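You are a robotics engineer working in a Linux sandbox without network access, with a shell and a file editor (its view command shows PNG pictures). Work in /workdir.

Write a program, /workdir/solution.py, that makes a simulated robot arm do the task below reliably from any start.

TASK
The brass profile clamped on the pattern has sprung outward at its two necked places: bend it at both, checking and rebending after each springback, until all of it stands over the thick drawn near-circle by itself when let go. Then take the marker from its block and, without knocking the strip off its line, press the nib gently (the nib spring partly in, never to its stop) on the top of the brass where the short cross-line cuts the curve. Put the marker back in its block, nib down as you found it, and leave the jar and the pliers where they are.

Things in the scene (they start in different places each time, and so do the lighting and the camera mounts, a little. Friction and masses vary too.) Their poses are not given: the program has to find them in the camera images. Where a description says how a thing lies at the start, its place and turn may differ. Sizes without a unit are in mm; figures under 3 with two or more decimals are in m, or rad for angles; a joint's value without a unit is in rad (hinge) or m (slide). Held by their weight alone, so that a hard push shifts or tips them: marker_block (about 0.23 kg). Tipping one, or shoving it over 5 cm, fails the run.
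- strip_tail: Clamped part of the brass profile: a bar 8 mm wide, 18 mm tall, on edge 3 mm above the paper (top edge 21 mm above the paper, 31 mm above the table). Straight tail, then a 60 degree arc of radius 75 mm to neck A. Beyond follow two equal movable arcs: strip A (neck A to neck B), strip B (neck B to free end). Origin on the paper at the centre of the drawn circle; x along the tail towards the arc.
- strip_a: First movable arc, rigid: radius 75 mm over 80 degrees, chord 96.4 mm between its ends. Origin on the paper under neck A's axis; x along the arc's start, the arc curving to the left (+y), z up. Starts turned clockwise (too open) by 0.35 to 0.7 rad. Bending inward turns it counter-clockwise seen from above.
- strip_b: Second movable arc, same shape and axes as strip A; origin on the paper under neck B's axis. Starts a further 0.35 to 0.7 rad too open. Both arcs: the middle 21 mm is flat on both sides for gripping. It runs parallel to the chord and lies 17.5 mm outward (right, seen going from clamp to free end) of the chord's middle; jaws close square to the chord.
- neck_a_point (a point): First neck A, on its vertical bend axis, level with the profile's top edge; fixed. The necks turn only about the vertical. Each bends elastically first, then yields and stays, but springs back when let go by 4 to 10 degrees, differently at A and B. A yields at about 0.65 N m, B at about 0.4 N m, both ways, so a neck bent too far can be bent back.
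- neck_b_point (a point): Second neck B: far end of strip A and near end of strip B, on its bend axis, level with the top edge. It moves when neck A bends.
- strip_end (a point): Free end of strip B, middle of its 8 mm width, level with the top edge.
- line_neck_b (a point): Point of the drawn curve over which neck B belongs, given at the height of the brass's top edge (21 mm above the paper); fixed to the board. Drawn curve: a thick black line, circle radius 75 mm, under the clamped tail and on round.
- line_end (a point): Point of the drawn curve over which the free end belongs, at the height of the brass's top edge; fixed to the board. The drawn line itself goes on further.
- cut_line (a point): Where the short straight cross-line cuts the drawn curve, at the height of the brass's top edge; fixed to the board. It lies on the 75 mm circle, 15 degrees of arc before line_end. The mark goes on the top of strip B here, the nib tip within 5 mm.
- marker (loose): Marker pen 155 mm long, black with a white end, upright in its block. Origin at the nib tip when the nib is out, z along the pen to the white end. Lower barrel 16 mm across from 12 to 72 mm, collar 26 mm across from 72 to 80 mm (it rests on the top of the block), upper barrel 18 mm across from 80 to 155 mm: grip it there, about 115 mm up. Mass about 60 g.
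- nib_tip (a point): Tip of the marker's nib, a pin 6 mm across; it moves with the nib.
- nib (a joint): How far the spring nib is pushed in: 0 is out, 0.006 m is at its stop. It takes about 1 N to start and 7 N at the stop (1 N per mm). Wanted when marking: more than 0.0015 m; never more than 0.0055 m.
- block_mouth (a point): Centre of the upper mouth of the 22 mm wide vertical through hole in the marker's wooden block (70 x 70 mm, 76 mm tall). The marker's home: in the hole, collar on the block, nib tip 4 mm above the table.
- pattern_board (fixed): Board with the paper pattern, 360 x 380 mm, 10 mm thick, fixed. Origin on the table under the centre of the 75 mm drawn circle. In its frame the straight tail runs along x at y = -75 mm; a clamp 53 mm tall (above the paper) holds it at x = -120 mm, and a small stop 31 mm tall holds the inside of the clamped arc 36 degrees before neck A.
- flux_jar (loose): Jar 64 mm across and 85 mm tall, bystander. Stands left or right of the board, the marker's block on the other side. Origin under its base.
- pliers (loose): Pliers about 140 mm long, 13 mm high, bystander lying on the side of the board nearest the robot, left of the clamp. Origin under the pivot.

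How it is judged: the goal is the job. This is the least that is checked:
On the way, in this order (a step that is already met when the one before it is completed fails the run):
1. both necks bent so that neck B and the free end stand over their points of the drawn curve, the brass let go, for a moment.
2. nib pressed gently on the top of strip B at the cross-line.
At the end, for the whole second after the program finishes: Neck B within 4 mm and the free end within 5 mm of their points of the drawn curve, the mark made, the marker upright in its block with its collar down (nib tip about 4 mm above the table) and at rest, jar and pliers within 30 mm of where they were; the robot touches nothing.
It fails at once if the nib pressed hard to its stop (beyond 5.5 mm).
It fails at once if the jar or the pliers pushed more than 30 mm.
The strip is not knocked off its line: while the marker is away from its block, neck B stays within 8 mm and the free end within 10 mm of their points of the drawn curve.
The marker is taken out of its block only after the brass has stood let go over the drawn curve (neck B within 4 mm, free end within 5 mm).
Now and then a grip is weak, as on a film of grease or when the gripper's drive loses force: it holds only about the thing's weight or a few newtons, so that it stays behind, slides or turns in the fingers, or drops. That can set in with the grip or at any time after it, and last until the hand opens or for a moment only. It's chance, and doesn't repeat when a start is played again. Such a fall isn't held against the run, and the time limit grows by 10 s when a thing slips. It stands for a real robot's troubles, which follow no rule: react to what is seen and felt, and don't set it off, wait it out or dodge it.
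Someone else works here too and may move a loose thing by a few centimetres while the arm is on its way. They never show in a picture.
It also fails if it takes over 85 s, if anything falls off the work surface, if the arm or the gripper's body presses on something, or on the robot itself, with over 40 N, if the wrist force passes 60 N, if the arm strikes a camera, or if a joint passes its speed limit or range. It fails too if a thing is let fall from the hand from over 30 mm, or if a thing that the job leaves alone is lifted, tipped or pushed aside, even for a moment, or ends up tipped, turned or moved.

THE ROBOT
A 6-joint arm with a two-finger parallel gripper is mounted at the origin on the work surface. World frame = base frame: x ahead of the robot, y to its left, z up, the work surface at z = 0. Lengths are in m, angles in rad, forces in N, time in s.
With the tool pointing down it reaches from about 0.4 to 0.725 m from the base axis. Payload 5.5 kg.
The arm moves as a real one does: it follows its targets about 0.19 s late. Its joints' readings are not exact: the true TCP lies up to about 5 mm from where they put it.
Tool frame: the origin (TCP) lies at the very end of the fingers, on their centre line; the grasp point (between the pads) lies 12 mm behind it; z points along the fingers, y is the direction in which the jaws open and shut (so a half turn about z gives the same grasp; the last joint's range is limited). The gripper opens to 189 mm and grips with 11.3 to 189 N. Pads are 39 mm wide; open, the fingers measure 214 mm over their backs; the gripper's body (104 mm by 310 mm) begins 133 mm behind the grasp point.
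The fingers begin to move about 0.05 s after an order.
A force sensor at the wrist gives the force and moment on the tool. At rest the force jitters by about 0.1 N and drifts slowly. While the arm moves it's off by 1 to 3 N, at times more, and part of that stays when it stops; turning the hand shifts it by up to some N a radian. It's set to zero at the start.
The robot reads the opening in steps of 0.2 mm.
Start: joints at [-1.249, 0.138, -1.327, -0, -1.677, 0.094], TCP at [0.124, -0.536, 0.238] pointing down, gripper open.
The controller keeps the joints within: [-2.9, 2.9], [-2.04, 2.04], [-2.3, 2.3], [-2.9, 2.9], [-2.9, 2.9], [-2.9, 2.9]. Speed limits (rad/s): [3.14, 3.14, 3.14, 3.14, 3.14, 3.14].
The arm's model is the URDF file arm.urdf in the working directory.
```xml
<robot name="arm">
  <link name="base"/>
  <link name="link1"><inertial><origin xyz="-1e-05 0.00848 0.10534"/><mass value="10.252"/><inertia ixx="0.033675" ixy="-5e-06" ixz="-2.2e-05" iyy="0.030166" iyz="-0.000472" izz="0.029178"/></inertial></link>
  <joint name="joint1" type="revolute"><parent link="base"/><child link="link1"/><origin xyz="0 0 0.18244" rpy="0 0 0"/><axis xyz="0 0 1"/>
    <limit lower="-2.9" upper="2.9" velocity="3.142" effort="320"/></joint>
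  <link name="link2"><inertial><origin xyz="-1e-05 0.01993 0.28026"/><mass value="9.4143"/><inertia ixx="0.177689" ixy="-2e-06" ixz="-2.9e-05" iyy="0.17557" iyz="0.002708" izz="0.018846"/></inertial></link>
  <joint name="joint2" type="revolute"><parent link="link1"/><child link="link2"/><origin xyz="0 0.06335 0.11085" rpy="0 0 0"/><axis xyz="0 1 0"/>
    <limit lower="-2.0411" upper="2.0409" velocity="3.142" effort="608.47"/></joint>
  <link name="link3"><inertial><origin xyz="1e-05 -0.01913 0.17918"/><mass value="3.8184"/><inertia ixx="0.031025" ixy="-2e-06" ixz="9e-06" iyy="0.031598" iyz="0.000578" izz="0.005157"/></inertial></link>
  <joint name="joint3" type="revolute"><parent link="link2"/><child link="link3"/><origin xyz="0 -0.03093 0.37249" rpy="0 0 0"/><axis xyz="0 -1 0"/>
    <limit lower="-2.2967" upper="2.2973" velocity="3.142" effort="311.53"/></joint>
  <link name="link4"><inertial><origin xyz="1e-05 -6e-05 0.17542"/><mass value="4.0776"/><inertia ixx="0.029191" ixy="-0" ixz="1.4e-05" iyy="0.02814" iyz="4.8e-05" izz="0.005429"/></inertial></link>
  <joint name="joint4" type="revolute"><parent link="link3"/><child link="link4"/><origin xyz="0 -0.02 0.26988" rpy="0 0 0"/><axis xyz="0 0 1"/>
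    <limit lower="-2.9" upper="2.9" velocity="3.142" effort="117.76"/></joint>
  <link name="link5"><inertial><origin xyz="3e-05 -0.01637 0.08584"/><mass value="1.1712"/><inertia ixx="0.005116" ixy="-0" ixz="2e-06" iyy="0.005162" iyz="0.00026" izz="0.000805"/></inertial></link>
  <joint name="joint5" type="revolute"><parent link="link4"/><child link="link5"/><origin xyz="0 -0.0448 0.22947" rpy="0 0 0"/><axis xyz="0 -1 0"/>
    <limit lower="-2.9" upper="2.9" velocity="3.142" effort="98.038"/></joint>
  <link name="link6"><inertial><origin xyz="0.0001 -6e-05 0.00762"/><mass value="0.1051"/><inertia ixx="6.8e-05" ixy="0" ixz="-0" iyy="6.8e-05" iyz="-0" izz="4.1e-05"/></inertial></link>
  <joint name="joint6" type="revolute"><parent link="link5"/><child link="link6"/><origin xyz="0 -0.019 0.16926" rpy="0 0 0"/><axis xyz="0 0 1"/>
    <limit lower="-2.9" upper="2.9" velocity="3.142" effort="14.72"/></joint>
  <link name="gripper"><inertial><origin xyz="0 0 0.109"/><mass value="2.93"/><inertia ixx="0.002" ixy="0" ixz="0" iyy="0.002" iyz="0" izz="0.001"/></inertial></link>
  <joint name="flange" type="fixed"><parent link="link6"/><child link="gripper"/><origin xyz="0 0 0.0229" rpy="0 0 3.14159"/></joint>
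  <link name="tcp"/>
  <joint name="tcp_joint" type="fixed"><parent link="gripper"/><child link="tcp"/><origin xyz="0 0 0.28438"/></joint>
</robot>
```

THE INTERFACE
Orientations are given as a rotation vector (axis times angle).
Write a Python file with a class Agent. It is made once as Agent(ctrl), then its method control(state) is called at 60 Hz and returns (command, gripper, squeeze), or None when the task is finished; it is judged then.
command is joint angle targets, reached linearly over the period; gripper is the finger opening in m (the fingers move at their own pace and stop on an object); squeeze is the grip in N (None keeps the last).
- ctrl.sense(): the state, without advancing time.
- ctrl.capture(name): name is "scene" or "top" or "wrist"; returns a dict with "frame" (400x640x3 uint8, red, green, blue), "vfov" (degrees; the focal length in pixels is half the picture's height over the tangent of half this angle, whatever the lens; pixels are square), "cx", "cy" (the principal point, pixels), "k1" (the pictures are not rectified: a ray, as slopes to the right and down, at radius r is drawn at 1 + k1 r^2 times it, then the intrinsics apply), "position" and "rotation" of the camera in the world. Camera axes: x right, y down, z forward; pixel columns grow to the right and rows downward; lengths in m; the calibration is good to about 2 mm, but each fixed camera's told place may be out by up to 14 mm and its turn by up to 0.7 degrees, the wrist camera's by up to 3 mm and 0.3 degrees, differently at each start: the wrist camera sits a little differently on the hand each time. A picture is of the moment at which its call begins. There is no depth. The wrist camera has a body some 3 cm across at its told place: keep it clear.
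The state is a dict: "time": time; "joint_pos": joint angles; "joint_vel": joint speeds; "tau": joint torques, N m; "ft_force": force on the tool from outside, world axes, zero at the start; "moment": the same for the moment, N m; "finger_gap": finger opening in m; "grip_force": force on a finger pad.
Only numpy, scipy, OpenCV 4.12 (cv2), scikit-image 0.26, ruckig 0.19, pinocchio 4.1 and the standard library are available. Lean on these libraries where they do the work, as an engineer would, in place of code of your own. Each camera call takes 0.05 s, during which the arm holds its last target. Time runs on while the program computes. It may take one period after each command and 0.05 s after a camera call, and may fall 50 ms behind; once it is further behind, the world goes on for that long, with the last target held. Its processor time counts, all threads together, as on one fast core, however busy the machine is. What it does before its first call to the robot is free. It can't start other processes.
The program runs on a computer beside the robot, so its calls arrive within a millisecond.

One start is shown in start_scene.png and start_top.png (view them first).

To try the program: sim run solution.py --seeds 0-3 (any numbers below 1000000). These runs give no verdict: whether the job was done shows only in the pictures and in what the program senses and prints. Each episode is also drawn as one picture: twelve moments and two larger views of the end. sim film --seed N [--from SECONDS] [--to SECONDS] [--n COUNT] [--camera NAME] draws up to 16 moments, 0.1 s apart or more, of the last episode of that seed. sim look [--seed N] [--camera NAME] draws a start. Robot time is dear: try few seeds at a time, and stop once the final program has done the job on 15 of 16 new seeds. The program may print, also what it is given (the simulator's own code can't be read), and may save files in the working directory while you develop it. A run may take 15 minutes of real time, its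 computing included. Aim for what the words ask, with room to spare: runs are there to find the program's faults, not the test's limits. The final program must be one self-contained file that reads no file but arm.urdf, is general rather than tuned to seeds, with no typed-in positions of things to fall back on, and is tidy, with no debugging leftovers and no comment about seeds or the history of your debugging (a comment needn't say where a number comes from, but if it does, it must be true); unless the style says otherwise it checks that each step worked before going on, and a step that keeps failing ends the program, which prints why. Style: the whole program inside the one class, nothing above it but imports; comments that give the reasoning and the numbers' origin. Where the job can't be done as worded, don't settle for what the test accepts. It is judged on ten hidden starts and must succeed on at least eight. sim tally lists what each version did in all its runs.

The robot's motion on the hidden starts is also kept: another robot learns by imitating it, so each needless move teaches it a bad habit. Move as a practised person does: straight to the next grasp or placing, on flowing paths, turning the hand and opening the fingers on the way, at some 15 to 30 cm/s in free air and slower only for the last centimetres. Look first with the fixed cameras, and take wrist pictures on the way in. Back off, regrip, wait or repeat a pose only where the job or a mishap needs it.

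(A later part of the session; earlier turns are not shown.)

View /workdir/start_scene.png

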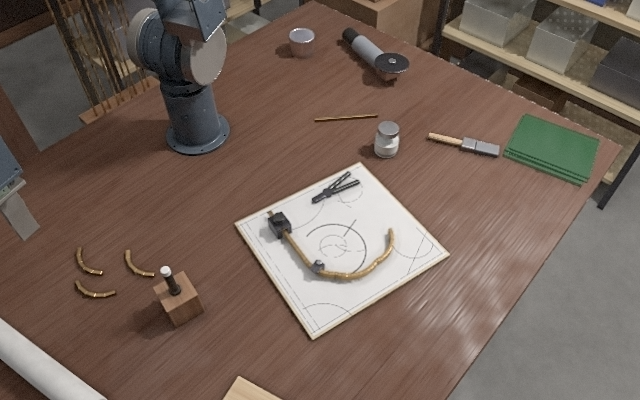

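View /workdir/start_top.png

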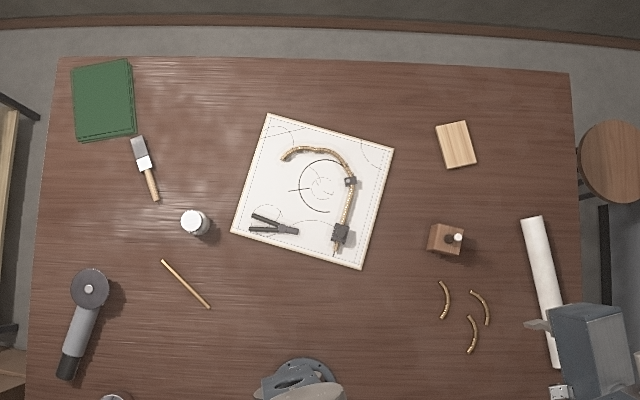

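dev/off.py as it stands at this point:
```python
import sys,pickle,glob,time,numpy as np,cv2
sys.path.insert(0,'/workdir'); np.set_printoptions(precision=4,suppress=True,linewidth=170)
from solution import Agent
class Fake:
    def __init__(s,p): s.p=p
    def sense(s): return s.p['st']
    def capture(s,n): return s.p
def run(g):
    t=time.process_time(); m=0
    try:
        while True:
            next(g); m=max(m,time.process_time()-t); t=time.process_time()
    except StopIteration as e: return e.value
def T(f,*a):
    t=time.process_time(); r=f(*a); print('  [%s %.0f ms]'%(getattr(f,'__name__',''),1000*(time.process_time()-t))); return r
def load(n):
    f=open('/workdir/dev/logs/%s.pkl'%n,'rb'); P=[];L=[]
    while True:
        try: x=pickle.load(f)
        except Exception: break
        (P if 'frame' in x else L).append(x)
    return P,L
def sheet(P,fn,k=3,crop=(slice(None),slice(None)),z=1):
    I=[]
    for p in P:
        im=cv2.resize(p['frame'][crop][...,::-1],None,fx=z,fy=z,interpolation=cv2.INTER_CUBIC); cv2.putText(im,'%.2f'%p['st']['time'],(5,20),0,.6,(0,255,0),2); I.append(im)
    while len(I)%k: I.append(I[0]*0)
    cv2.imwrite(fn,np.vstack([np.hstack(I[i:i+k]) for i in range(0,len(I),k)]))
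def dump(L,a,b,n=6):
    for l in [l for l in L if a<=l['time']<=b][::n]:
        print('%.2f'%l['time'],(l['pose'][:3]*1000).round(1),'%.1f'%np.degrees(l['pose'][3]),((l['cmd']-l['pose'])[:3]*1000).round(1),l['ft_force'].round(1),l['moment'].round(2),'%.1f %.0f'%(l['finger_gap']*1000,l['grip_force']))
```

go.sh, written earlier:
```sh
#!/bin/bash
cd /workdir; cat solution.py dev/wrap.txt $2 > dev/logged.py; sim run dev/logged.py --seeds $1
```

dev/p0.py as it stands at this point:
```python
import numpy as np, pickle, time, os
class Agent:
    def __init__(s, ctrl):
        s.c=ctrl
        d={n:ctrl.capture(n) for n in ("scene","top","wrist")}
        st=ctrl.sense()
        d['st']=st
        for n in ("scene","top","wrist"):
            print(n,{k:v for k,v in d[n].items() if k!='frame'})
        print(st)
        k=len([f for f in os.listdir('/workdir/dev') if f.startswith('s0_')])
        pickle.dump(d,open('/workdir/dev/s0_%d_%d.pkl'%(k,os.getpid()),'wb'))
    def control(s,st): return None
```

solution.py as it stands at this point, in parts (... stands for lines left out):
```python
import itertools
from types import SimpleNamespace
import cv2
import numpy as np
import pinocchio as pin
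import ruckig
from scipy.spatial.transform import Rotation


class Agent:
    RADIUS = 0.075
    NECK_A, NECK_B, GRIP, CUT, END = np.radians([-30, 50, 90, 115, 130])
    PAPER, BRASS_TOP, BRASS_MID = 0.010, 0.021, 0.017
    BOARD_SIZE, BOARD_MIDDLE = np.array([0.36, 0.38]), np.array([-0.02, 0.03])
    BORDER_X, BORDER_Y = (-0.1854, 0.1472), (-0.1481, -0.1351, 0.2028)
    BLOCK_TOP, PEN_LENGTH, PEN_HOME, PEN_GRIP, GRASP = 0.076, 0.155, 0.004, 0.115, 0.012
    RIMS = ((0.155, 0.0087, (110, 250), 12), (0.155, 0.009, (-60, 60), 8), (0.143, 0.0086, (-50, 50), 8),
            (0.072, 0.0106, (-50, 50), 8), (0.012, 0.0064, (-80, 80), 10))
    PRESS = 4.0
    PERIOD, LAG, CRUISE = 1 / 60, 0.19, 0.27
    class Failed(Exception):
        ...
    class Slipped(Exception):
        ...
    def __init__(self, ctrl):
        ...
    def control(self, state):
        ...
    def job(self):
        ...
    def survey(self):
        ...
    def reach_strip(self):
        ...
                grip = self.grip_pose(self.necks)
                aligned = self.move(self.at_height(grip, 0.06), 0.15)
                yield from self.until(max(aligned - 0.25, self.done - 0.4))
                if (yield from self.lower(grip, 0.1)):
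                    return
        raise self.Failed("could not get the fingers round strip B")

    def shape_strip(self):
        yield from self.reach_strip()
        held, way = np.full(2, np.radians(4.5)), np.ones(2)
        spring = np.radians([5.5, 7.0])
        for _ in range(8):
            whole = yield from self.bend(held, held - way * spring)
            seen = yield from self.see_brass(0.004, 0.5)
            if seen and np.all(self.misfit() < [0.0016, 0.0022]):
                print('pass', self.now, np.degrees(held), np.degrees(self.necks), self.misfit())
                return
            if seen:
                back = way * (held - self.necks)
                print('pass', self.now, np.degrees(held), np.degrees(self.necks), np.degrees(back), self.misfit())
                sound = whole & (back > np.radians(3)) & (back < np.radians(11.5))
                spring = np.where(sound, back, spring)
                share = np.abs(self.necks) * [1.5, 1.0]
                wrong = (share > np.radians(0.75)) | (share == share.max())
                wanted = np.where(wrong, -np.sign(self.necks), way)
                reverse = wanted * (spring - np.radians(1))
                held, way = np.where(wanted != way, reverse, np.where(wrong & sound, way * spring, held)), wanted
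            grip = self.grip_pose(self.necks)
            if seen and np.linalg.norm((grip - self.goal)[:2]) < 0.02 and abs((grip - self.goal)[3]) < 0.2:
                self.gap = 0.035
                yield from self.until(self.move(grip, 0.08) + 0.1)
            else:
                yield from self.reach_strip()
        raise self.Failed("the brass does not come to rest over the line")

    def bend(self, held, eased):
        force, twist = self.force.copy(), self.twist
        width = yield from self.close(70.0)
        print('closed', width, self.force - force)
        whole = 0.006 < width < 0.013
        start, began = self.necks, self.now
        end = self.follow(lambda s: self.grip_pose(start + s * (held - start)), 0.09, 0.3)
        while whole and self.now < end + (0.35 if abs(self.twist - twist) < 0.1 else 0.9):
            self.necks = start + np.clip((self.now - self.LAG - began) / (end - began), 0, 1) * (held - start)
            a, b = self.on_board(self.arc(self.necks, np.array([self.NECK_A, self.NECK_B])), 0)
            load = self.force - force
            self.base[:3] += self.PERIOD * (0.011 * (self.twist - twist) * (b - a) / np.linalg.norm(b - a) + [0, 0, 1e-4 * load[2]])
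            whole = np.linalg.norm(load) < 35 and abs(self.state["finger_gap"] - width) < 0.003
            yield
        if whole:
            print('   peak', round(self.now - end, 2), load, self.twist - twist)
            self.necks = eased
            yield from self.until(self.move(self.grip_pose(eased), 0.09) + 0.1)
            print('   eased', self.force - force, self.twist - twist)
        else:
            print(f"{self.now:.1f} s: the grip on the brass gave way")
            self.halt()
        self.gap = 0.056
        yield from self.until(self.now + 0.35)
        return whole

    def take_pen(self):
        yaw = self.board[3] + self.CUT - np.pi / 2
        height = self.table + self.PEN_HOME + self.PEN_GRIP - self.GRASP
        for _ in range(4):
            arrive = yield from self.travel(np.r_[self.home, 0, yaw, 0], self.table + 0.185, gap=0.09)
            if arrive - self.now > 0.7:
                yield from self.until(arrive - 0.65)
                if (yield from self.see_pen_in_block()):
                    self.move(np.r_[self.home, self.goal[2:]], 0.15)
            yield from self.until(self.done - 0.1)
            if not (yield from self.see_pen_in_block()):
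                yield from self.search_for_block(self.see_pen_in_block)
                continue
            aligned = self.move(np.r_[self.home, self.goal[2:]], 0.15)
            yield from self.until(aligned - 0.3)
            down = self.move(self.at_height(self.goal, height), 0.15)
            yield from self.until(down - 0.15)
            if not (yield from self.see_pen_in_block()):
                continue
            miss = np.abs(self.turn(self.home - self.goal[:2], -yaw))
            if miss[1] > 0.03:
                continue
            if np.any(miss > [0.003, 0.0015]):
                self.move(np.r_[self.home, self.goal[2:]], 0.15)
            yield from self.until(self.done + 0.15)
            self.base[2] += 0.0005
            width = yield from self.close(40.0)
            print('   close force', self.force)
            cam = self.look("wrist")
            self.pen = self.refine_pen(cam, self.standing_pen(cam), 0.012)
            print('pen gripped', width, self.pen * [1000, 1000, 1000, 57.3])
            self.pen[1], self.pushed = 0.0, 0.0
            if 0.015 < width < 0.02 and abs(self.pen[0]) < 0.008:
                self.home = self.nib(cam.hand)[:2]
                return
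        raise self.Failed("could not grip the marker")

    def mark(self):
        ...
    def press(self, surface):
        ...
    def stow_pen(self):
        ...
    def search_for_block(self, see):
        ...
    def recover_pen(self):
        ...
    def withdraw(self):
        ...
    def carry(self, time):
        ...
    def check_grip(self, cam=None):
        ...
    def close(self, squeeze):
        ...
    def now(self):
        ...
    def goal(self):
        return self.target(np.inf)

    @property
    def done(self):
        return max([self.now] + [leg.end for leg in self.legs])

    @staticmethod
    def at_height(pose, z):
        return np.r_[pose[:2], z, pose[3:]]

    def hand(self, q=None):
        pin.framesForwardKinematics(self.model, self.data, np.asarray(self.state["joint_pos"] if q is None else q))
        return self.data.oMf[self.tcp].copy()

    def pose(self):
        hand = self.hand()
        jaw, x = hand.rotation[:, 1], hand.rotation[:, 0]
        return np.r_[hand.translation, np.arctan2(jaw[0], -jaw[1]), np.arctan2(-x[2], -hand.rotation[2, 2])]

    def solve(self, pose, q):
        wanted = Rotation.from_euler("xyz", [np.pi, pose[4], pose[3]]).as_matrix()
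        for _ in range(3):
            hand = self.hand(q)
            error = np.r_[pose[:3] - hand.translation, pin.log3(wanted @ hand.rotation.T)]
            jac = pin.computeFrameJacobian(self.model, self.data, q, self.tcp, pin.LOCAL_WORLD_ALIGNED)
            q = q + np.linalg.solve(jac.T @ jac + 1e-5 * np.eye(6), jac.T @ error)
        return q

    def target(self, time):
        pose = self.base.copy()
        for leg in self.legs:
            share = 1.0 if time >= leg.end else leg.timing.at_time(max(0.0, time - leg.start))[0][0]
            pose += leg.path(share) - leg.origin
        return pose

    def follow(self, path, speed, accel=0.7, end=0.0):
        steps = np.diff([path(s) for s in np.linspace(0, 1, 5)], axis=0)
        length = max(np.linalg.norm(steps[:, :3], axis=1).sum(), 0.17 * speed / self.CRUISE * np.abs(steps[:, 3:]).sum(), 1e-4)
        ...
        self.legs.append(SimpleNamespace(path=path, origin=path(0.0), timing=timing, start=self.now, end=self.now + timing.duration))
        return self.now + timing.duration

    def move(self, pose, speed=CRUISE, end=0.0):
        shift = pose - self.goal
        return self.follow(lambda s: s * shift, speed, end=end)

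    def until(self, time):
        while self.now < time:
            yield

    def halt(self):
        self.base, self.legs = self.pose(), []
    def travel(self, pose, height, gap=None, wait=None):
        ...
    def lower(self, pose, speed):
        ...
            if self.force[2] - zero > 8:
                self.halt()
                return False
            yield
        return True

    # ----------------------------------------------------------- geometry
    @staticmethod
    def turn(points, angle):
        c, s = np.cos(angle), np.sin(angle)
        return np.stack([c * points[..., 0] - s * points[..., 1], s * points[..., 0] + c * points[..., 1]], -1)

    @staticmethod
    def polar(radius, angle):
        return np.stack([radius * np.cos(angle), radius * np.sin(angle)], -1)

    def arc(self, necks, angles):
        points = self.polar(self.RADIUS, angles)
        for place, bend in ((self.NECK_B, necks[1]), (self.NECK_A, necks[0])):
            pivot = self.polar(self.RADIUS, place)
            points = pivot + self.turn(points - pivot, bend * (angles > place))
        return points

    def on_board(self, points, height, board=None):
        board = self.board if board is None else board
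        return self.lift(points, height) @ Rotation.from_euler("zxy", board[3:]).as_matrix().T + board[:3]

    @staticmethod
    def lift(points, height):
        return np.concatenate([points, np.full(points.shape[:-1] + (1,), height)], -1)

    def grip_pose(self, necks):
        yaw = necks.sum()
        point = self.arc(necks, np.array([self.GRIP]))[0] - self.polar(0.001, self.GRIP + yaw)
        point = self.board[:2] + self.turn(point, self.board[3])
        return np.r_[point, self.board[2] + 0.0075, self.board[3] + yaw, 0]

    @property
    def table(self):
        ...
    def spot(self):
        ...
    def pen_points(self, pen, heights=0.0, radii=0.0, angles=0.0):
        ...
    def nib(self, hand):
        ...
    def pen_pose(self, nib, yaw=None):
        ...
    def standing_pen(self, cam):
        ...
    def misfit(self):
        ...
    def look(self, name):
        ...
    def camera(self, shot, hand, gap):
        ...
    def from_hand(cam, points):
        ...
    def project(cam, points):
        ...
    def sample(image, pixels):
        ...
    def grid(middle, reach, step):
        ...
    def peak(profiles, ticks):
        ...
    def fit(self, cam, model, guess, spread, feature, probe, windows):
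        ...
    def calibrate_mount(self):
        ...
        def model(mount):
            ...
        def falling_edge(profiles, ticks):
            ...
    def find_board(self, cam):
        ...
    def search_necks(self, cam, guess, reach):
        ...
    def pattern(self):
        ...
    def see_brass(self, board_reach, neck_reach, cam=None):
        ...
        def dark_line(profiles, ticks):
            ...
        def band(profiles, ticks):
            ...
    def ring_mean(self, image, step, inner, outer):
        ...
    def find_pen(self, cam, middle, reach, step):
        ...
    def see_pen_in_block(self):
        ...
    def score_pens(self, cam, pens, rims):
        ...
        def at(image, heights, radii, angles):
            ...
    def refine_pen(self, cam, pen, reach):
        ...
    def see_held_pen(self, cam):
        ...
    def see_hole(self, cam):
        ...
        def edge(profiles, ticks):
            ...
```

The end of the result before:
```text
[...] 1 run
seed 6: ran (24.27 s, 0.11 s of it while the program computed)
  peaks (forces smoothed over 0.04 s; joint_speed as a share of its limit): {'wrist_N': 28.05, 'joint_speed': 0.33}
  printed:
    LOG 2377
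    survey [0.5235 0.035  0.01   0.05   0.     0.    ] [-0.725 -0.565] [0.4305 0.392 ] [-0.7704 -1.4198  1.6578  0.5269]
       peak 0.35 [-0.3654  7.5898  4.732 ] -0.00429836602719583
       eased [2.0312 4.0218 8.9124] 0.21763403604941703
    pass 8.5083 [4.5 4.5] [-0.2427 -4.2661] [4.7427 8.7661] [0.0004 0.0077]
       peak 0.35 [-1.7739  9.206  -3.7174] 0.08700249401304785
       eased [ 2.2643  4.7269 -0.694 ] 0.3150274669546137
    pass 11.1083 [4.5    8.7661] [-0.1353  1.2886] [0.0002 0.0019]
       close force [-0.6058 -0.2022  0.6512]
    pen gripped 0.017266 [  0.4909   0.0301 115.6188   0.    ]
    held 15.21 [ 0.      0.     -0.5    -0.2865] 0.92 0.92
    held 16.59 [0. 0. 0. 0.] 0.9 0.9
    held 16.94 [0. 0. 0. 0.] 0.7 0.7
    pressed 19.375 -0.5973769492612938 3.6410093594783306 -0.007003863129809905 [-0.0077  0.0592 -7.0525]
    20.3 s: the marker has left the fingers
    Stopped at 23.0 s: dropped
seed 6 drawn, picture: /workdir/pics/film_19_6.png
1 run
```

```bash
cd /workdir; cat > dev/t16.py <<'E'
from off import *
import io,contextlib
from scipy.optimize import least_squares
for name in sys.argv[1:]:
  P,L=load(name); c=Fake(P[0]); A=Agent(c); S=[]
  with contextlib.redirect_stdout(io.StringIO()):
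    top=A.look('top'); A.board=A.find_board(top); A.necks=A.search_necks(top,np.full(2,-.525),.25); c.p=P[1]; A.calibrate_mount()
    for i,p in enumerate(P[2:]):
        if abs(p['st']['finger_gap']-.058)>.005: break
        c.p=p
        if i==1: A.necks=np.zeros(2)
        run(A.see_brass(.044 if i==0 else .004,.25)); S.append((p['st']['time'],A.board.copy(),A.necks.copy()))
  print(name)
  for (t0,b0,n0),(t1,b1,n1) in zip(S,S[1:]):
    A.board=b1; seg=[l for l in L if t0<l['time']<t1]; cl=[i for i,l in enumerate(seg) if l['gap']==0]
    z=seg[cl[0]]; G=A.grip_pose(n0); ipk=max(cl,key=lambda i:abs(seg[i]['cmd'][3]-G[3])+1e-7*i)
    print('free',np.degrees(n0).round(2),'->',np.degrees(n1).round(2))
    for i in [cl[0]+14,cl[0]+20]+list(range(max(cl[0]+26,ipk-60),ipk+1,8))+[cl[-1]]:
        l=seg[i]; p=l['pose']
        def r(x):
            g=A.grip_pose(x[:2]); return np.r_[(A.turn(p[:2]-g[:2],-g[3])-[0,x[2]])*1e3,(p[3]-g[3])*100]
        x=least_squares(r,np.r_[n0,0]).x
        F=(np.mean([k['ft_force'] for k in seg[i-2:i+3]],0)-z['ft_force']); Mz=l['moment'][2]-z['moment'][2]
        N=A.on_board(A.arc(x[:2],np.array([A.NECK_A,A.NECK_B])),0)[:,:2]; d=p[:2]-N; M=-(Mz+d[:,0]*F[1]-d[:,1]*F[0])
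        print('   %.2f'%l['time'],'ab',np.degrees(x[:2]).round(1),'y %.1f'%(x[2]*1e3),'err',(A.turn(l['cmd'][:2]-p[:2],-p[3])*1e3).round(1),'F',A.turn(F[:2],-p[3]).round(1),'Mz %.2f'%Mz,'M',M.round(2),'gap %.1f'%(l['finger_gap']*1e3))
E
python dev/t16.py 4547 | head -70
```

```text
4547
free [-22.   -29.03] -> [-0.4  -3.85]
   4.88 ab [-21.3 -29.8] y 0.8 err [ 0.  -0.1] F [-0.8  1.1] Mz -0.01 M [0.06 0.05] gap 17.8
   4.97 ab [-21.3 -29.6] y 1.7 err [-0.1 -1. ] F [-2.8  5.8] Mz 0.25 M [ 0.13 -0.02] gap 9.3
   5.74 ab [-10.4 -18.2] y 2.5 err [ -8.2 -14.1] F [  8.4 -10.7] Mz -0.83 M [0.71 0.48] gap 9.3
   5.88 ab [ -7.1 -13.4] y 2.3 err [ -8.2 -14.7] F [  6.5 -10.2] Mz -0.83 M [0.65 0.46] gap 9.3
   6.01 ab [-4.1 -8.3] y 1.8 err [ -8.9 -15. ] F [ 3.8 -4.8] Mz -0.59 M [0.63 0.43] gap 9.3
   6.14 ab [-0.9 -3.4] y 1.3 err [ -8.5 -13.1] F [1.9 1.2] Mz -0.28 M [0.57 0.37] gap 9.3
   6.28 ab [2.1 0.6] y 1.0 err [-5.5 -8.7] F [0.7 6.5] Mz -0.05 M [0.55 0.38] gap 9.3
   6.41 ab [4. 3.] y 0.8 err [-1.8 -4.6] F [1.4 7.4] Mz 0.02 M [0.58 0.36] gap 9.3
   6.54 ab [4.8 3.9] y 0.8 err [-0.2 -2.9] F [1.5 7.4] Mz 0.02 M [0.58 0.36] gap 9.3
   6.67 ab [4.9 4.2] y 0.8 err [ 0.2 -2.5] F [1.9 7.1] Mz -0.01 M [0.64 0.38] gap 9.3
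   7.31 ab [ 3.  -4.4] y 1.0 err [6.5 2.9] F [2.3 7.2] Mz 0.40 M [ 0.38 -0.01] gap 9.3
free [-0.4  -3.85] -> [-0.25  3.75]
   8.28 ab [-0.5 -3.6] y -0.0 err [-0.2 -0.2] F [-1.7  6. ] Mz 0.26 M [-0.02  0.  ] gap 9.3
   8.38 ab [-0.6 -3.5] y -0.0 err [-0.4 -0.1] F [-1.6  5.9] Mz 0.27 M [-0.03 -0.01] gap 9.3
   8.86 ab [-0.   6.7] y 0.6 err [-8.7 -8.7] F [-3.6 -6.3] Mz -0.79 M [0.05 0.43] gap 9.3
   8.99 ab [1.  9.8] y -0.0 err [-6.4 -5. ] F [-2.3  5.1] Mz -0.14 M [0.13 0.35] gap 9.3
   9.12 ab [ 1.4 11.1] y -0.4 err [-5.5 -3.1] F [-1.7 12.1] Mz 0.23 M [0.14 0.33] gap 9.3
   9.26 ab [ 1.5 11.5] y -0.5 err [-5.2 -2.2] F [-1.6 13.2] Mz 0.27 M [0.15 0.34] gap 9.3
   9.39 ab [ 1.5 11.5] y -0.4 err [-5.1 -1.8] F [-1.5 12.3] Mz 0.22 M [0.18 0.35] gap 9.3
   9.53 ab [ 1.6 11.4] y -0.4 err [-5.  -1.5] F [-1.4 12.1] Mz 0.21 M [0.19 0.35] gap 9.3
   9.66 ab [ 1.6 11.4] y -0.4 err [-4.9 -1.2] F [-1.2 12.2] Mz 0.22 M [0.2  0.35] gap 9.3
   9.79 ab [ 1.7 11.3] y -0.4 err [-4.8 -0.9] F [-1.2 12.1] Mz 0.23 M [0.2  0.34] gap 9.3
   10.41 ab [0.  1.7] y -0.1 err [1.4 1.7] F [0.9 5.8] Mz 0.36 M [ 0.1  -0.07] gap 9.3
free [-0.25  3.75] -> [-0.34  3.84]
   11.49 ab [-1.4  4.7] y 0.2 err [-1.9 -0.4] F [  0.6 -11.8] Mz -0.53 M [-0.07 -0.03] gap 9.3
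   11.59 ab [-1.4  4.8] y -0.0 err [-2.2 -0.7] F [ 0.1 -7.3] Mz -0.41 M [0.01 0.06] gap 9.3
   11.93 ab [0.9 1.4] y -1.1 err [-5.5 -0. ] F [2.1 8.6] Mz 0.57 M [ 0.21 -0.12] gap 9.3
   12.06 ab [ 2.3 -0.9] y -1.7 err [-3.5  1.4] F [ 2.7 15.6] Mz 1.04 M [ 0.29 -0.25] gap 9.3
   12.19 ab [ 2.9 -1.7] y -1.5 err [-3.   2.5] F [ 4.6 11.8] Mz 0.91 M [ 0.39 -0.27] gap 9.3
   12.32 ab [ 3.1 -2.2] y -0.9 err [-2.9  2.9] F [7.9 0.7] Mz 0.43 M [ 0.48 -0.28] gap 9.3
   12.46 ab [ 3.3 -2.5] y -0.4 err [-2.7  2.7] F [10.5 -8.6] Mz 0.02 M [ 0.55 -0.26] gap 9.3
   12.59 ab [ 3.4 -2.7] y -0.2 err [-0.5  2.2] F [ 11.6 -12.2] Mz -0.13 M [ 0.56 -0.27] gap 9.3
   12.72 ab [ 3.5 -2.8] y -0.2 err [5.2 1.5] F [ 11.6 -11.7] Mz -0.10 M [ 0.57 -0.27] gap 9.3
   12.86 ab [ 2.8 -2.2] y -0.2 err [5.1 1.2] F [ 9.7 -8.3] Mz 0.01 M [ 0.49 -0.25] gap 9.3
   12.93 ab [ 2.1 -1.4] y -0.2 err [3.9 1. ] F [ 8.6 -7.2] Mz 0.01 M [ 0.46 -0.21] gap 9.3
free [-0.34  3.84] -> [-0.22  2.92]
   13.97 ab [-0.5  4. ] y 0.1 err [-0.3 -0.1] F [-1.   7.3] Mz 0.27 M [0.05 0.07] gap 9.3
   14.07 ab [-0.5  4. ] y 0.1 err [-0.5  0.4] F [-1.   6.6] Mz 0.25 M [0.02 0.05] gap 9.3
   14.18 ab [-0.5  4. ] y 0.1 err [-2.2  1.9] F [-0.9  6.7] Mz 0.26 M [0.03 0.05] gap 9.3
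   14.31 ab [-0.5  2.6] y -0.3 err [-6.   3.7] F [-1.  11.3] Mz 0.59 M [-0.01 -0.06] gap 9.5
   14.44 ab [ 0.1 -0.7] y -0.4 err [-6.9  2.8] F [1.8 7.7] Mz 0.60 M [ 0.11 -0.2 ] gap 9.5
   14.57 ab [ 1.3 -3.5] y -0.1 err [-5.7  2.1] F [5.6 0.8] Mz 0.45 M [ 0.22 -0.32] gap 9.3
   14.71 ab [ 1.7 -4.5] y 0.2 err [-5.3  2. ] F [ 8.3 -5.4] Mz 0.22 M [ 0.3  -0.34] gap 9.3
   15.29 ab [ 0.8 -1.7] y 0.3 err [ 1.7 -0.4] F [ 4.2 -1.4] Mz 0.20 M [ 0.17 -0.2 ] gap 9.3
free [-0.22  2.92] -> [-0.33 -1.04]
   16.36 ab [-1.   3.6] y 0.1 err [-1.2 -0.4] F [-0.4 -1.2] Mz -0.11 M [0.   0.05] gap 9.3
   16.46 ab [-1.1  3.8] y 0.1 err [-1.6 -0.3] F [-0.6 -1.6] Mz -0.14 M [-0.02  0.06] gap 9.3
   16.56 ab [-1.2  3.9] y 0.1 err [-3.   0.9] F [-0.5 -1.7] Mz -0.18 M [0.03 0.09] gap 9.3
   16.69 ab [-0.2  1.2] y -0.9 err [-4.5  3.8] F [-0.7 12.5] Mz 0.77 M [-0.05 -0.17] gap 9.3
   16.82 ab [ 1.4 -3.7] y -1.1 err [-4.2  3.8] F [ 2.6 14.1] Mz 1.04 M [ 0.24 -0.32] gap 9.5
   16.96 ab [ 2.4 -7.2] y -0.7 err [-3.8  3. ] F [6.8 5.6] Mz 0.75 M [ 0.4  -0.38] gap 9.3
   17.09 ab [ 3.  -8.7] y -0.1 err [-3.5  2.7] F [11.  -5.2] Mz 0.27 M [ 0.5  -0.34] gap 9.3
   17.23 ab [ 3.2 -9.2] y 0.1 err [-3.3  2.5] F [ 13.  -10.1] Mz 0.08 M [ 0.51 -0.35] gap 9.3
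   17.69 ab [ 2.1 -3.5] y -0.2 err [ 3.4 -0.1] F [4.3 1.7] Mz 0.27 M [ 0.33 -0.11] gap 9.3
free [-0.33 -1.04] -> [-0.25  2.65]
   18.71 ab [-0.3 -1.1] y 0.2 err [ 0.1 -0.1] F [-1.5  7.7] Mz 0.28 M [0.06 0.06] gap 9.3
   18.81 ab [-0.3 -1.1] y 0.1 err [-0.2 -0. ] F [-1.2  6.2] Mz 0.29 M [-0.01 -0.01] gap 9.3
   19.26 ab [0.4 6.7] y 1.0 err [-8.  -7.7] F [-2.4 -9.5] Mz -0.87 M [0.1  0.38] gap 9.3
   19.39 ab [1.5 9.3] y 0.4 err [-5.6 -4.7] F [-2.5  0.9] Mz -0.34 M [0.1  0.34] gap 9.3
   19.52 ab [ 2.3 10. ] y -0.1 err [-3.9 -3. ] F [-1.2  9.5] Mz 0.11 M [0.22 0.33] gap 9.3
   19.66 ab [ 2.5 10.3] y -0.3 err [-3.4 -2.2] F [-0.7 12.8] Mz 0.27 M [0.26 0.33] gap 9.3
   19.79 ab [ 2.5 10.4] y -0.2 err [-3.4 -1.7] F [-0.5 12.2] Mz 0.24 M [0.29 0.34] gap 9.3
   19.93 ab [ 2.6 10.3] y -0.2 err [-3.3 -1.4] F [-0.5 12.2] Mz 0.22 M [0.3  0.36] gap 9.3
   20.06 ab [ 2.6 10.3] y -0.2 err [-3.2 -1.1] F [-0.4 12.3] Mz 0.24 M [0.3  0.35] gap 9.3
   20.19 ab [ 2.7 10.2] y -0.2 err [-3.1 -0.7] F [-0.4 12.1] Mz 0.23 M [0.31 0.35] gap 9.3
   20.82 ab [ 1.  -0.4] y -0.0 err [2.8 2.1] F [1.9 8.1] Mz 0.55 M [ 0.19 -0.13] gap 9.5
free [-0.25  2.65] -> [-0.29  2.65]
   21.91 ab [-1.1  3.5] y 0.3 err [-1.3 -0.5] F [-0.3 -1.5] Mz -0.08 M [-0.05 -0.  ] gap 9.3
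```

```bash
cd /workdir; python - <<'E'
s=open('solution.py').read()
i=s.index("    def shape_strip("); j=s.index("    def take_pen(")
s=s[:i]+'''    def shape_strip(self):
        yield from self.reach_strip()
        spring = np.radians([4.5, 4.5])
        for _ in range(8):
            share = np.abs(self.necks) * [1.5, 1.0]
            way = -np.sign(self.necks) * ((share > np.radians(0.9)) | (share == share.max()))
            furthest = yield from self.bend(np.where(way, way * spring, self.necks), way, np.maximum(spring, np.radians(6)))
            seen = yield from self.see_brass(0.004, 0.5)
            if seen and furthest is not None:
                back = way * (furthest - self.necks)
                print('pass', round(self.now,1), np.degrees(way*spring), np.degrees(furthest), np.degrees(self.necks), np.degrees(back), self.misfit())
                spring = np.where((back > np.radians(3)) & (back < np.radians(11.5)), back, spring)
            if seen and np.all(self.misfit() < [0.0016, 0.0022]):
                return
            grip = self.grip_pose(self.necks)
            if seen and np.linalg.norm((grip - self.goal)[:2]) < 0.02 and abs((grip - self.goal)[3]) < 0.2:
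                self.gap = 0.035
                yield from self.until(self.move(grip, 0.08) + 0.1)
            else:
                yield from self.reach_strip()
        raise self.Failed("the brass does not come to rest over the line")

    def bend(self, held, way, ease):
        force, twist = self.force.copy(), self.twist
        width = yield from self.close(70.0)
        start = furthest = self.necks
        seat = np.array([self.gripped_necks()[0][0] - start[0], 0])
        print('closed', width, self.force - force, np.degrees(seat))
        course = self.timing(np.linalg.norm((self.grip_pose(held) - self.grip_pose(start))[:2]), 0.09, 0.3)
        began, lead, give, self.legs = self.now, 0.0, np.zeros(3), []
        while True:
            necks, chord = self.gripped_necks()
            necks, load, couple = necks - seat, self.force - force, self.twist - twist
            if not 0.006 < width < 0.013 or abs(self.state["finger_gap"] - width) > 0.003 or np.linalg.norm(load) > 35:
                print(f"{self.now:.1f} s: the grip on the brass gave way")
                self.halt()
                self.necks, furthest = necks, None
                break
            furthest = np.where(way * necks > way * furthest, necks, furthest)
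            late = self.now - began - course.duration
            there = np.all(np.abs(necks - held) < np.radians(np.where(way, 0.25, 1.0))) and abs(couple) < 0.2
            if late > (0.2 if there else 1.3):
                print('   peak', round(late, 2), load, couple, np.degrees(necks), np.degrees(lead))
                self.necks = held - way * ease
                yield from self.until(self.move(self.grip_pose(self.necks + seat), 0.09) + 0.1)
                break
            aim, due = (start + (held - start) * self.share(course, self.now - began - delay) for delay in (0, self.LAG))
            lead = np.clip(lead + 2.5 * self.PERIOD * (due[0] - necks[0]), -0.06, 0.06)
            give += self.PERIOD * np.r_[0.011 * couple * chord, 1e-4 * load[2]]
            ahead = aim[0] + lead - necks[0]
            self.base = self.grip_pose(seat + [necks[0] + ahead, aim[1] - ahead]) + np.r_[give, 0, 0]
            yield
        self.gap = 0.056
        yield from self.until(self.now + 0.35)
        return furthest

    def gripped_necks(self):
        pose = self.pose()
        heading = pose[3] - self.board[3]
        a, b = self.polar(self.RADIUS, np.array([self.NECK_A, self.NECK_B]))
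        jaws = self.turn(pose[:2] - self.board[:2], -self.board[3])
        chord = jaws + self.turn(b - self.polar(self.JAW_RADIUS, self.GRIP), heading) - a
        first = np.arctan2(*chord[::-1]) - np.arctan2(*(b - a)[::-1])
        return np.array([first, heading - first]), self.turn(chord / np.linalg.norm(chord), self.board[3])

'''+s[j:]
i=s.index("    def target("); j=s.index("    def until(")
s=s[:i]+'''    @staticmethod
    def timing(length, speed, accel, duration=0.0):
        plan, length = ruckig.InputParameter(1), max(length, 1e-4)
        plan.target_position, plan.minimum_duration = [1.0], max(0.0, duration)
        plan.max_velocity, plan.max_acceleration, plan.max_jerk = [speed / length], [accel / length], [8 * accel / length]
        course = ruckig.Trajectory(1)
        ruckig.Ruckig(1).calculate(plan, course)
        return course

    @staticmethod
    def share(course, elapsed):
        return course.at_time(np.clip(elapsed, 0, course.duration))[0][0]

    def target(self, time):
        return self.base + sum(leg.shift * self.share(leg.course, time - leg.start) for leg in self.legs)

    def move(self, pose, speed=CRUISE, end=0.0):
        shift = pose - self.goal
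        length = max(np.linalg.norm(shift[:3]), 0.17 * speed / self.CRUISE * np.abs(shift[3:]).sum())
        course = self.timing(length, speed, 0.7, end - self.now)
        self.base = self.base + sum(leg.shift for leg in self.legs if leg.end <= self.now)
        self.legs = [leg for leg in self.legs if leg.end > self.now]
        self.legs.append(SimpleNamespace(shift=shift, course=course, start=self.now, end=self.now + course.duration))
        return self.legs[-1].end

'''+s[j:]
s=s.replace("self.polar(0.001, self.GRIP + yaw)","self.polar(self.RADIUS - self.JAW_RADIUS, self.GRIP + yaw)").replace("    RADIUS = 0.075\n","    RADIUS, JAW_RADIUS = 0.075, 0.0744\n")
open('solution.py','w').write(s)
E
for s in 3 7; do dev/go.sh $s dev/h_drop.txt | grep -v -e findpen -e refined  -e ' see '; done
python - <<'E'
import sys; sys.path.insert(0,'/workdir/dev')
from off import *
W=[]
for n in ('1406','9040','2377','4547','0201'):
    P,L=load(n); W+=P[-3:]
sheet(W,'/workdir/pics/a.png',3)
P,L=load('3590'); dump(L,25.5,27.6,6)
E
```

View /workdir/pics/a.png

```text
seed 3: ran (24.72 s, 0.17 s of it while the program computed)
  peaks (forces smoothed over 0.04 s; joint_speed as a share of its limit): {'wrist_N': 27.31, 'joint_speed': 0.38}
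  printed:
    LOG 4547
    survey [ 0.4835 -0.013   0.01    0.05    0.      0.    ] [-0.345 -0.605] [0.4085 0.383 ] [-0.5538 -0.2091  0.5089  0.0936]
    closed 0.009312 [1.6569 3.9192 1.1739] [-0.3217  0.    ]
       peak 1.31 [0.0856 7.0028 3.8831] -0.024036800610811176 [4.867  4.7711] -0.6320112373990658
    pass 8.8 [4.5 4.5] [4.9259 4.7912] [-0.7827 -3.7142] [5.7086 8.5053] [0.0013 0.0079]
    closed 0.009312 [-0.8304  2.7076  0.9605] [-0.1905  0.    ]
       peak 1.32 [ 0.3097  6.464  -5.679 ] -0.030500617608530546 [5.9685 8.6556] 2.265002956038835
    pass 12.4 [5.7086 8.5053] [5.9969 8.6561] [0.9236 0.695 ] [5.0733 7.9611] [0.0016 0.0034]
    closed 0.009312 [ 1.1788 -7.6522 -0.5764] [-1.1773  0.    ]
       peak 0.67 [-7.0819  2.8009  6.3791] -0.010992816005694368 [-5.3157  0.5985] -1.1836333525066152
    pass 15.3 [-5.0733 -0.    ] [-5.4488  0.695 ] [0.2481 0.7742] [5.6969 0.    ] [0.0004 0.0018]
       close force [-0.2037 -0.2069  0.8445]
    pen gripped 0.017266 [  0.3474   0.3289 115.6026   0.    ]
    held 19.5 [ 0.   0.  -0.5  0. ] 0.84 0.84
    20.7 s: the marker has left the fingers
    Stopped at 23.4 s: dropped
seed 3 drawn, picture: /workdir/pics/film_20_3.png
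1 run
seed 7: ran (19.83 s, 0.17 s of it while the program computed)
  peaks (forces smoothed over 0.04 s; joint_speed as a share of its limit): {'wrist_N': 28.06, 'joint_speed': 0.39}
  printed:
    LOG 0201
    survey [ 0.4869 -0.0158  0.01   -0.1     0.      0.    ] [-0.425 -0.685] [0.4599 0.3502] [ 0.2422  0.1933  0.2805 -0.1302]
    closed 0.009312 [1.3027 1.5373 1.505 ] [-0.192  0.   ]
       peak 1.3 [1.2985 8.1713 4.1683] 0.022165003004685237 [4.7764 4.6759] -0.8810424910964081
    pass 8.8 [4.5 4.5] [4.8518 4.6816] [-0.533  -3.3779] [5.3848 8.0594] [0.0009 0.0068]
    closed 0.009312 [ 0.013  -4.458  -0.3986] [-0.0182  0.    ]
       peak 0.55 [-5.054  13.1394 -3.3448] 0.1982926024745234 [-0.7287  7.8277] 1.935481144196154
    pass 11.4 [0.     8.0594] [-0.533   7.8277] [-0.4611  0.2914] [-0.      7.5363] [0.0008 0.0009]
       close force [-0.3018 -0.0925  1.0202]
    pen gripped 0.017266 [ -0.0699   0.4817 115.6055   0.    ]
    held 15.5 [ 0.     0.     3.    -0.573] 0.84 0.84
    15.8 s: the marker has left the fingers
    Stopped at 18.5 s: dropped
seed 7 drawn, picture: /workdir/pics/film_21_7.png
1 run
25.51 [518.7  48.8 140. ] 36.7 [-0.  -0.3 -2.9] [-0.5  0.1 -0.8] [-0.03  0.01  0.  ] 17.3 40
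25.61 [518.7  48.8 138.6] 36.7 [-0.  -0.3 -2.6] [-0.4  0.1 -0.7] [-0.03  0.02  0.  ] 17.3 40
25.71 [518.7  48.8 137.2] 36.7 [ 0.  -0.3 -2.5] [-0.1  0.2 -1. ] [-0.02  0.03 -0.  ] 17.3 40
25.81 [518.7  48.8 136. ] 36.7 [ 0.  -0.2 -2.4] [-0.5  0.2 -1. ] [-0.04  0.02  0.  ] 17.3 40
25.91 [518.6  48.8 134.7] 36.7 [ 0.  -0.3 -2.4] [-0.4  0.4 -0.8] [-0.03  0.03 -0.01] 17.3 40
26.01 [518.7  48.8 133.5] 36.7 [ 0.  -0.3 -2.4] [-0.4  0.5 -0.7] [-0.04  0.02 -0.01] 17.3 40
26.11 [518.7  48.8 132.4] 36.7 [ 0.  -0.3 -2.4] [-0.5  0.3  0.1] [-0.01  0.09  0.  ] 17.3 40
26.21 [518.7  48.8 131.2] 36.7 [ 0.  -0.3 -2.5] [-0.6  0.4  0.8] [ 0.02  0.15 -0.01] 17.3 40
26.31 [518.7  48.8 130. ] 36.7 [ 0.  -0.3 -2.5] [-0.6  0.4  1.3] [0.03 0.2  0.  ] 17.3 40
26.41 [518.7  48.8 128.8] 36.7 [ 0.  -0.3 -2.4] [-0.8  0.6  1.5] [ 0.05  0.24 -0.01] 17.3 40
26.51 [518.7  48.8 127.6] 36.7 [ 0.  -0.3 -2.1] [-1.   0.5  2.6] [ 0.07  0.28 -0.01] 17.3 40
26.61 [518.6  48.8 126.6] 36.7 [ 0.  -0.3 -1.8] [-1.1  0.6  2.8] [0.09 0.31 0.  ] 17.3 40
26.71 [518.6  48.8 125.6] 36.7 [ 0.  -0.3 -1.5] [-1.3  0.5  3.1] [0.11 0.35 0.01] 17.3 40
26.81 [518.7  48.6 124.9] 36.7 [ 0.  -0.1 -1.4] [-1.5  0.2  3.6] [ 0.16  0.42 -0.  ] 17.3 40
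26.91 [518.7  48.4 124.2] 36.7 [-0.   0.1 -1.1] [-1.5  0.8  4.2] [ 0.22  0.49 -0.01] 17.3 40
27.01 [518.7  48.4 123.7] 36.7 [-0.   0.1 -0.9] [-1.7  0.8  4.3] [0.22 0.49 0.  ] 17.3 40
27.11 [518.7  48.4 123.2] 36.7 [-0.   0.1 -0.7] [-1.4  0.8  4.5] [ 0.22  0.51 -0.01] 17.3 40
27.21 [518.7  48.4 122.9] 36.7 [-0.   0.1 -0.5] [-1.7  0.9  4.6] [0.22 0.53 0.  ] 17.3 40
27.31 [518.7  48.4 122.6] 36.7 [-0.   0.1 -0.4] [-2.  1.  5.] [ 0.23  0.54 -0.  ] 17.3 40
27.41 [518.7  48.4 122.5] 36.7 [-0.   0.1 -0.3] [-1.7  0.9  4.8] [ 0.23  0.56 -0.  ] 17.3 40
27.51 [518.7  48.4 122.3] 36.7 [-0.   0.1  0.8] [-1.8  1.   4.9] [ 0.23  0.56 -0.01] 17.3 40
```

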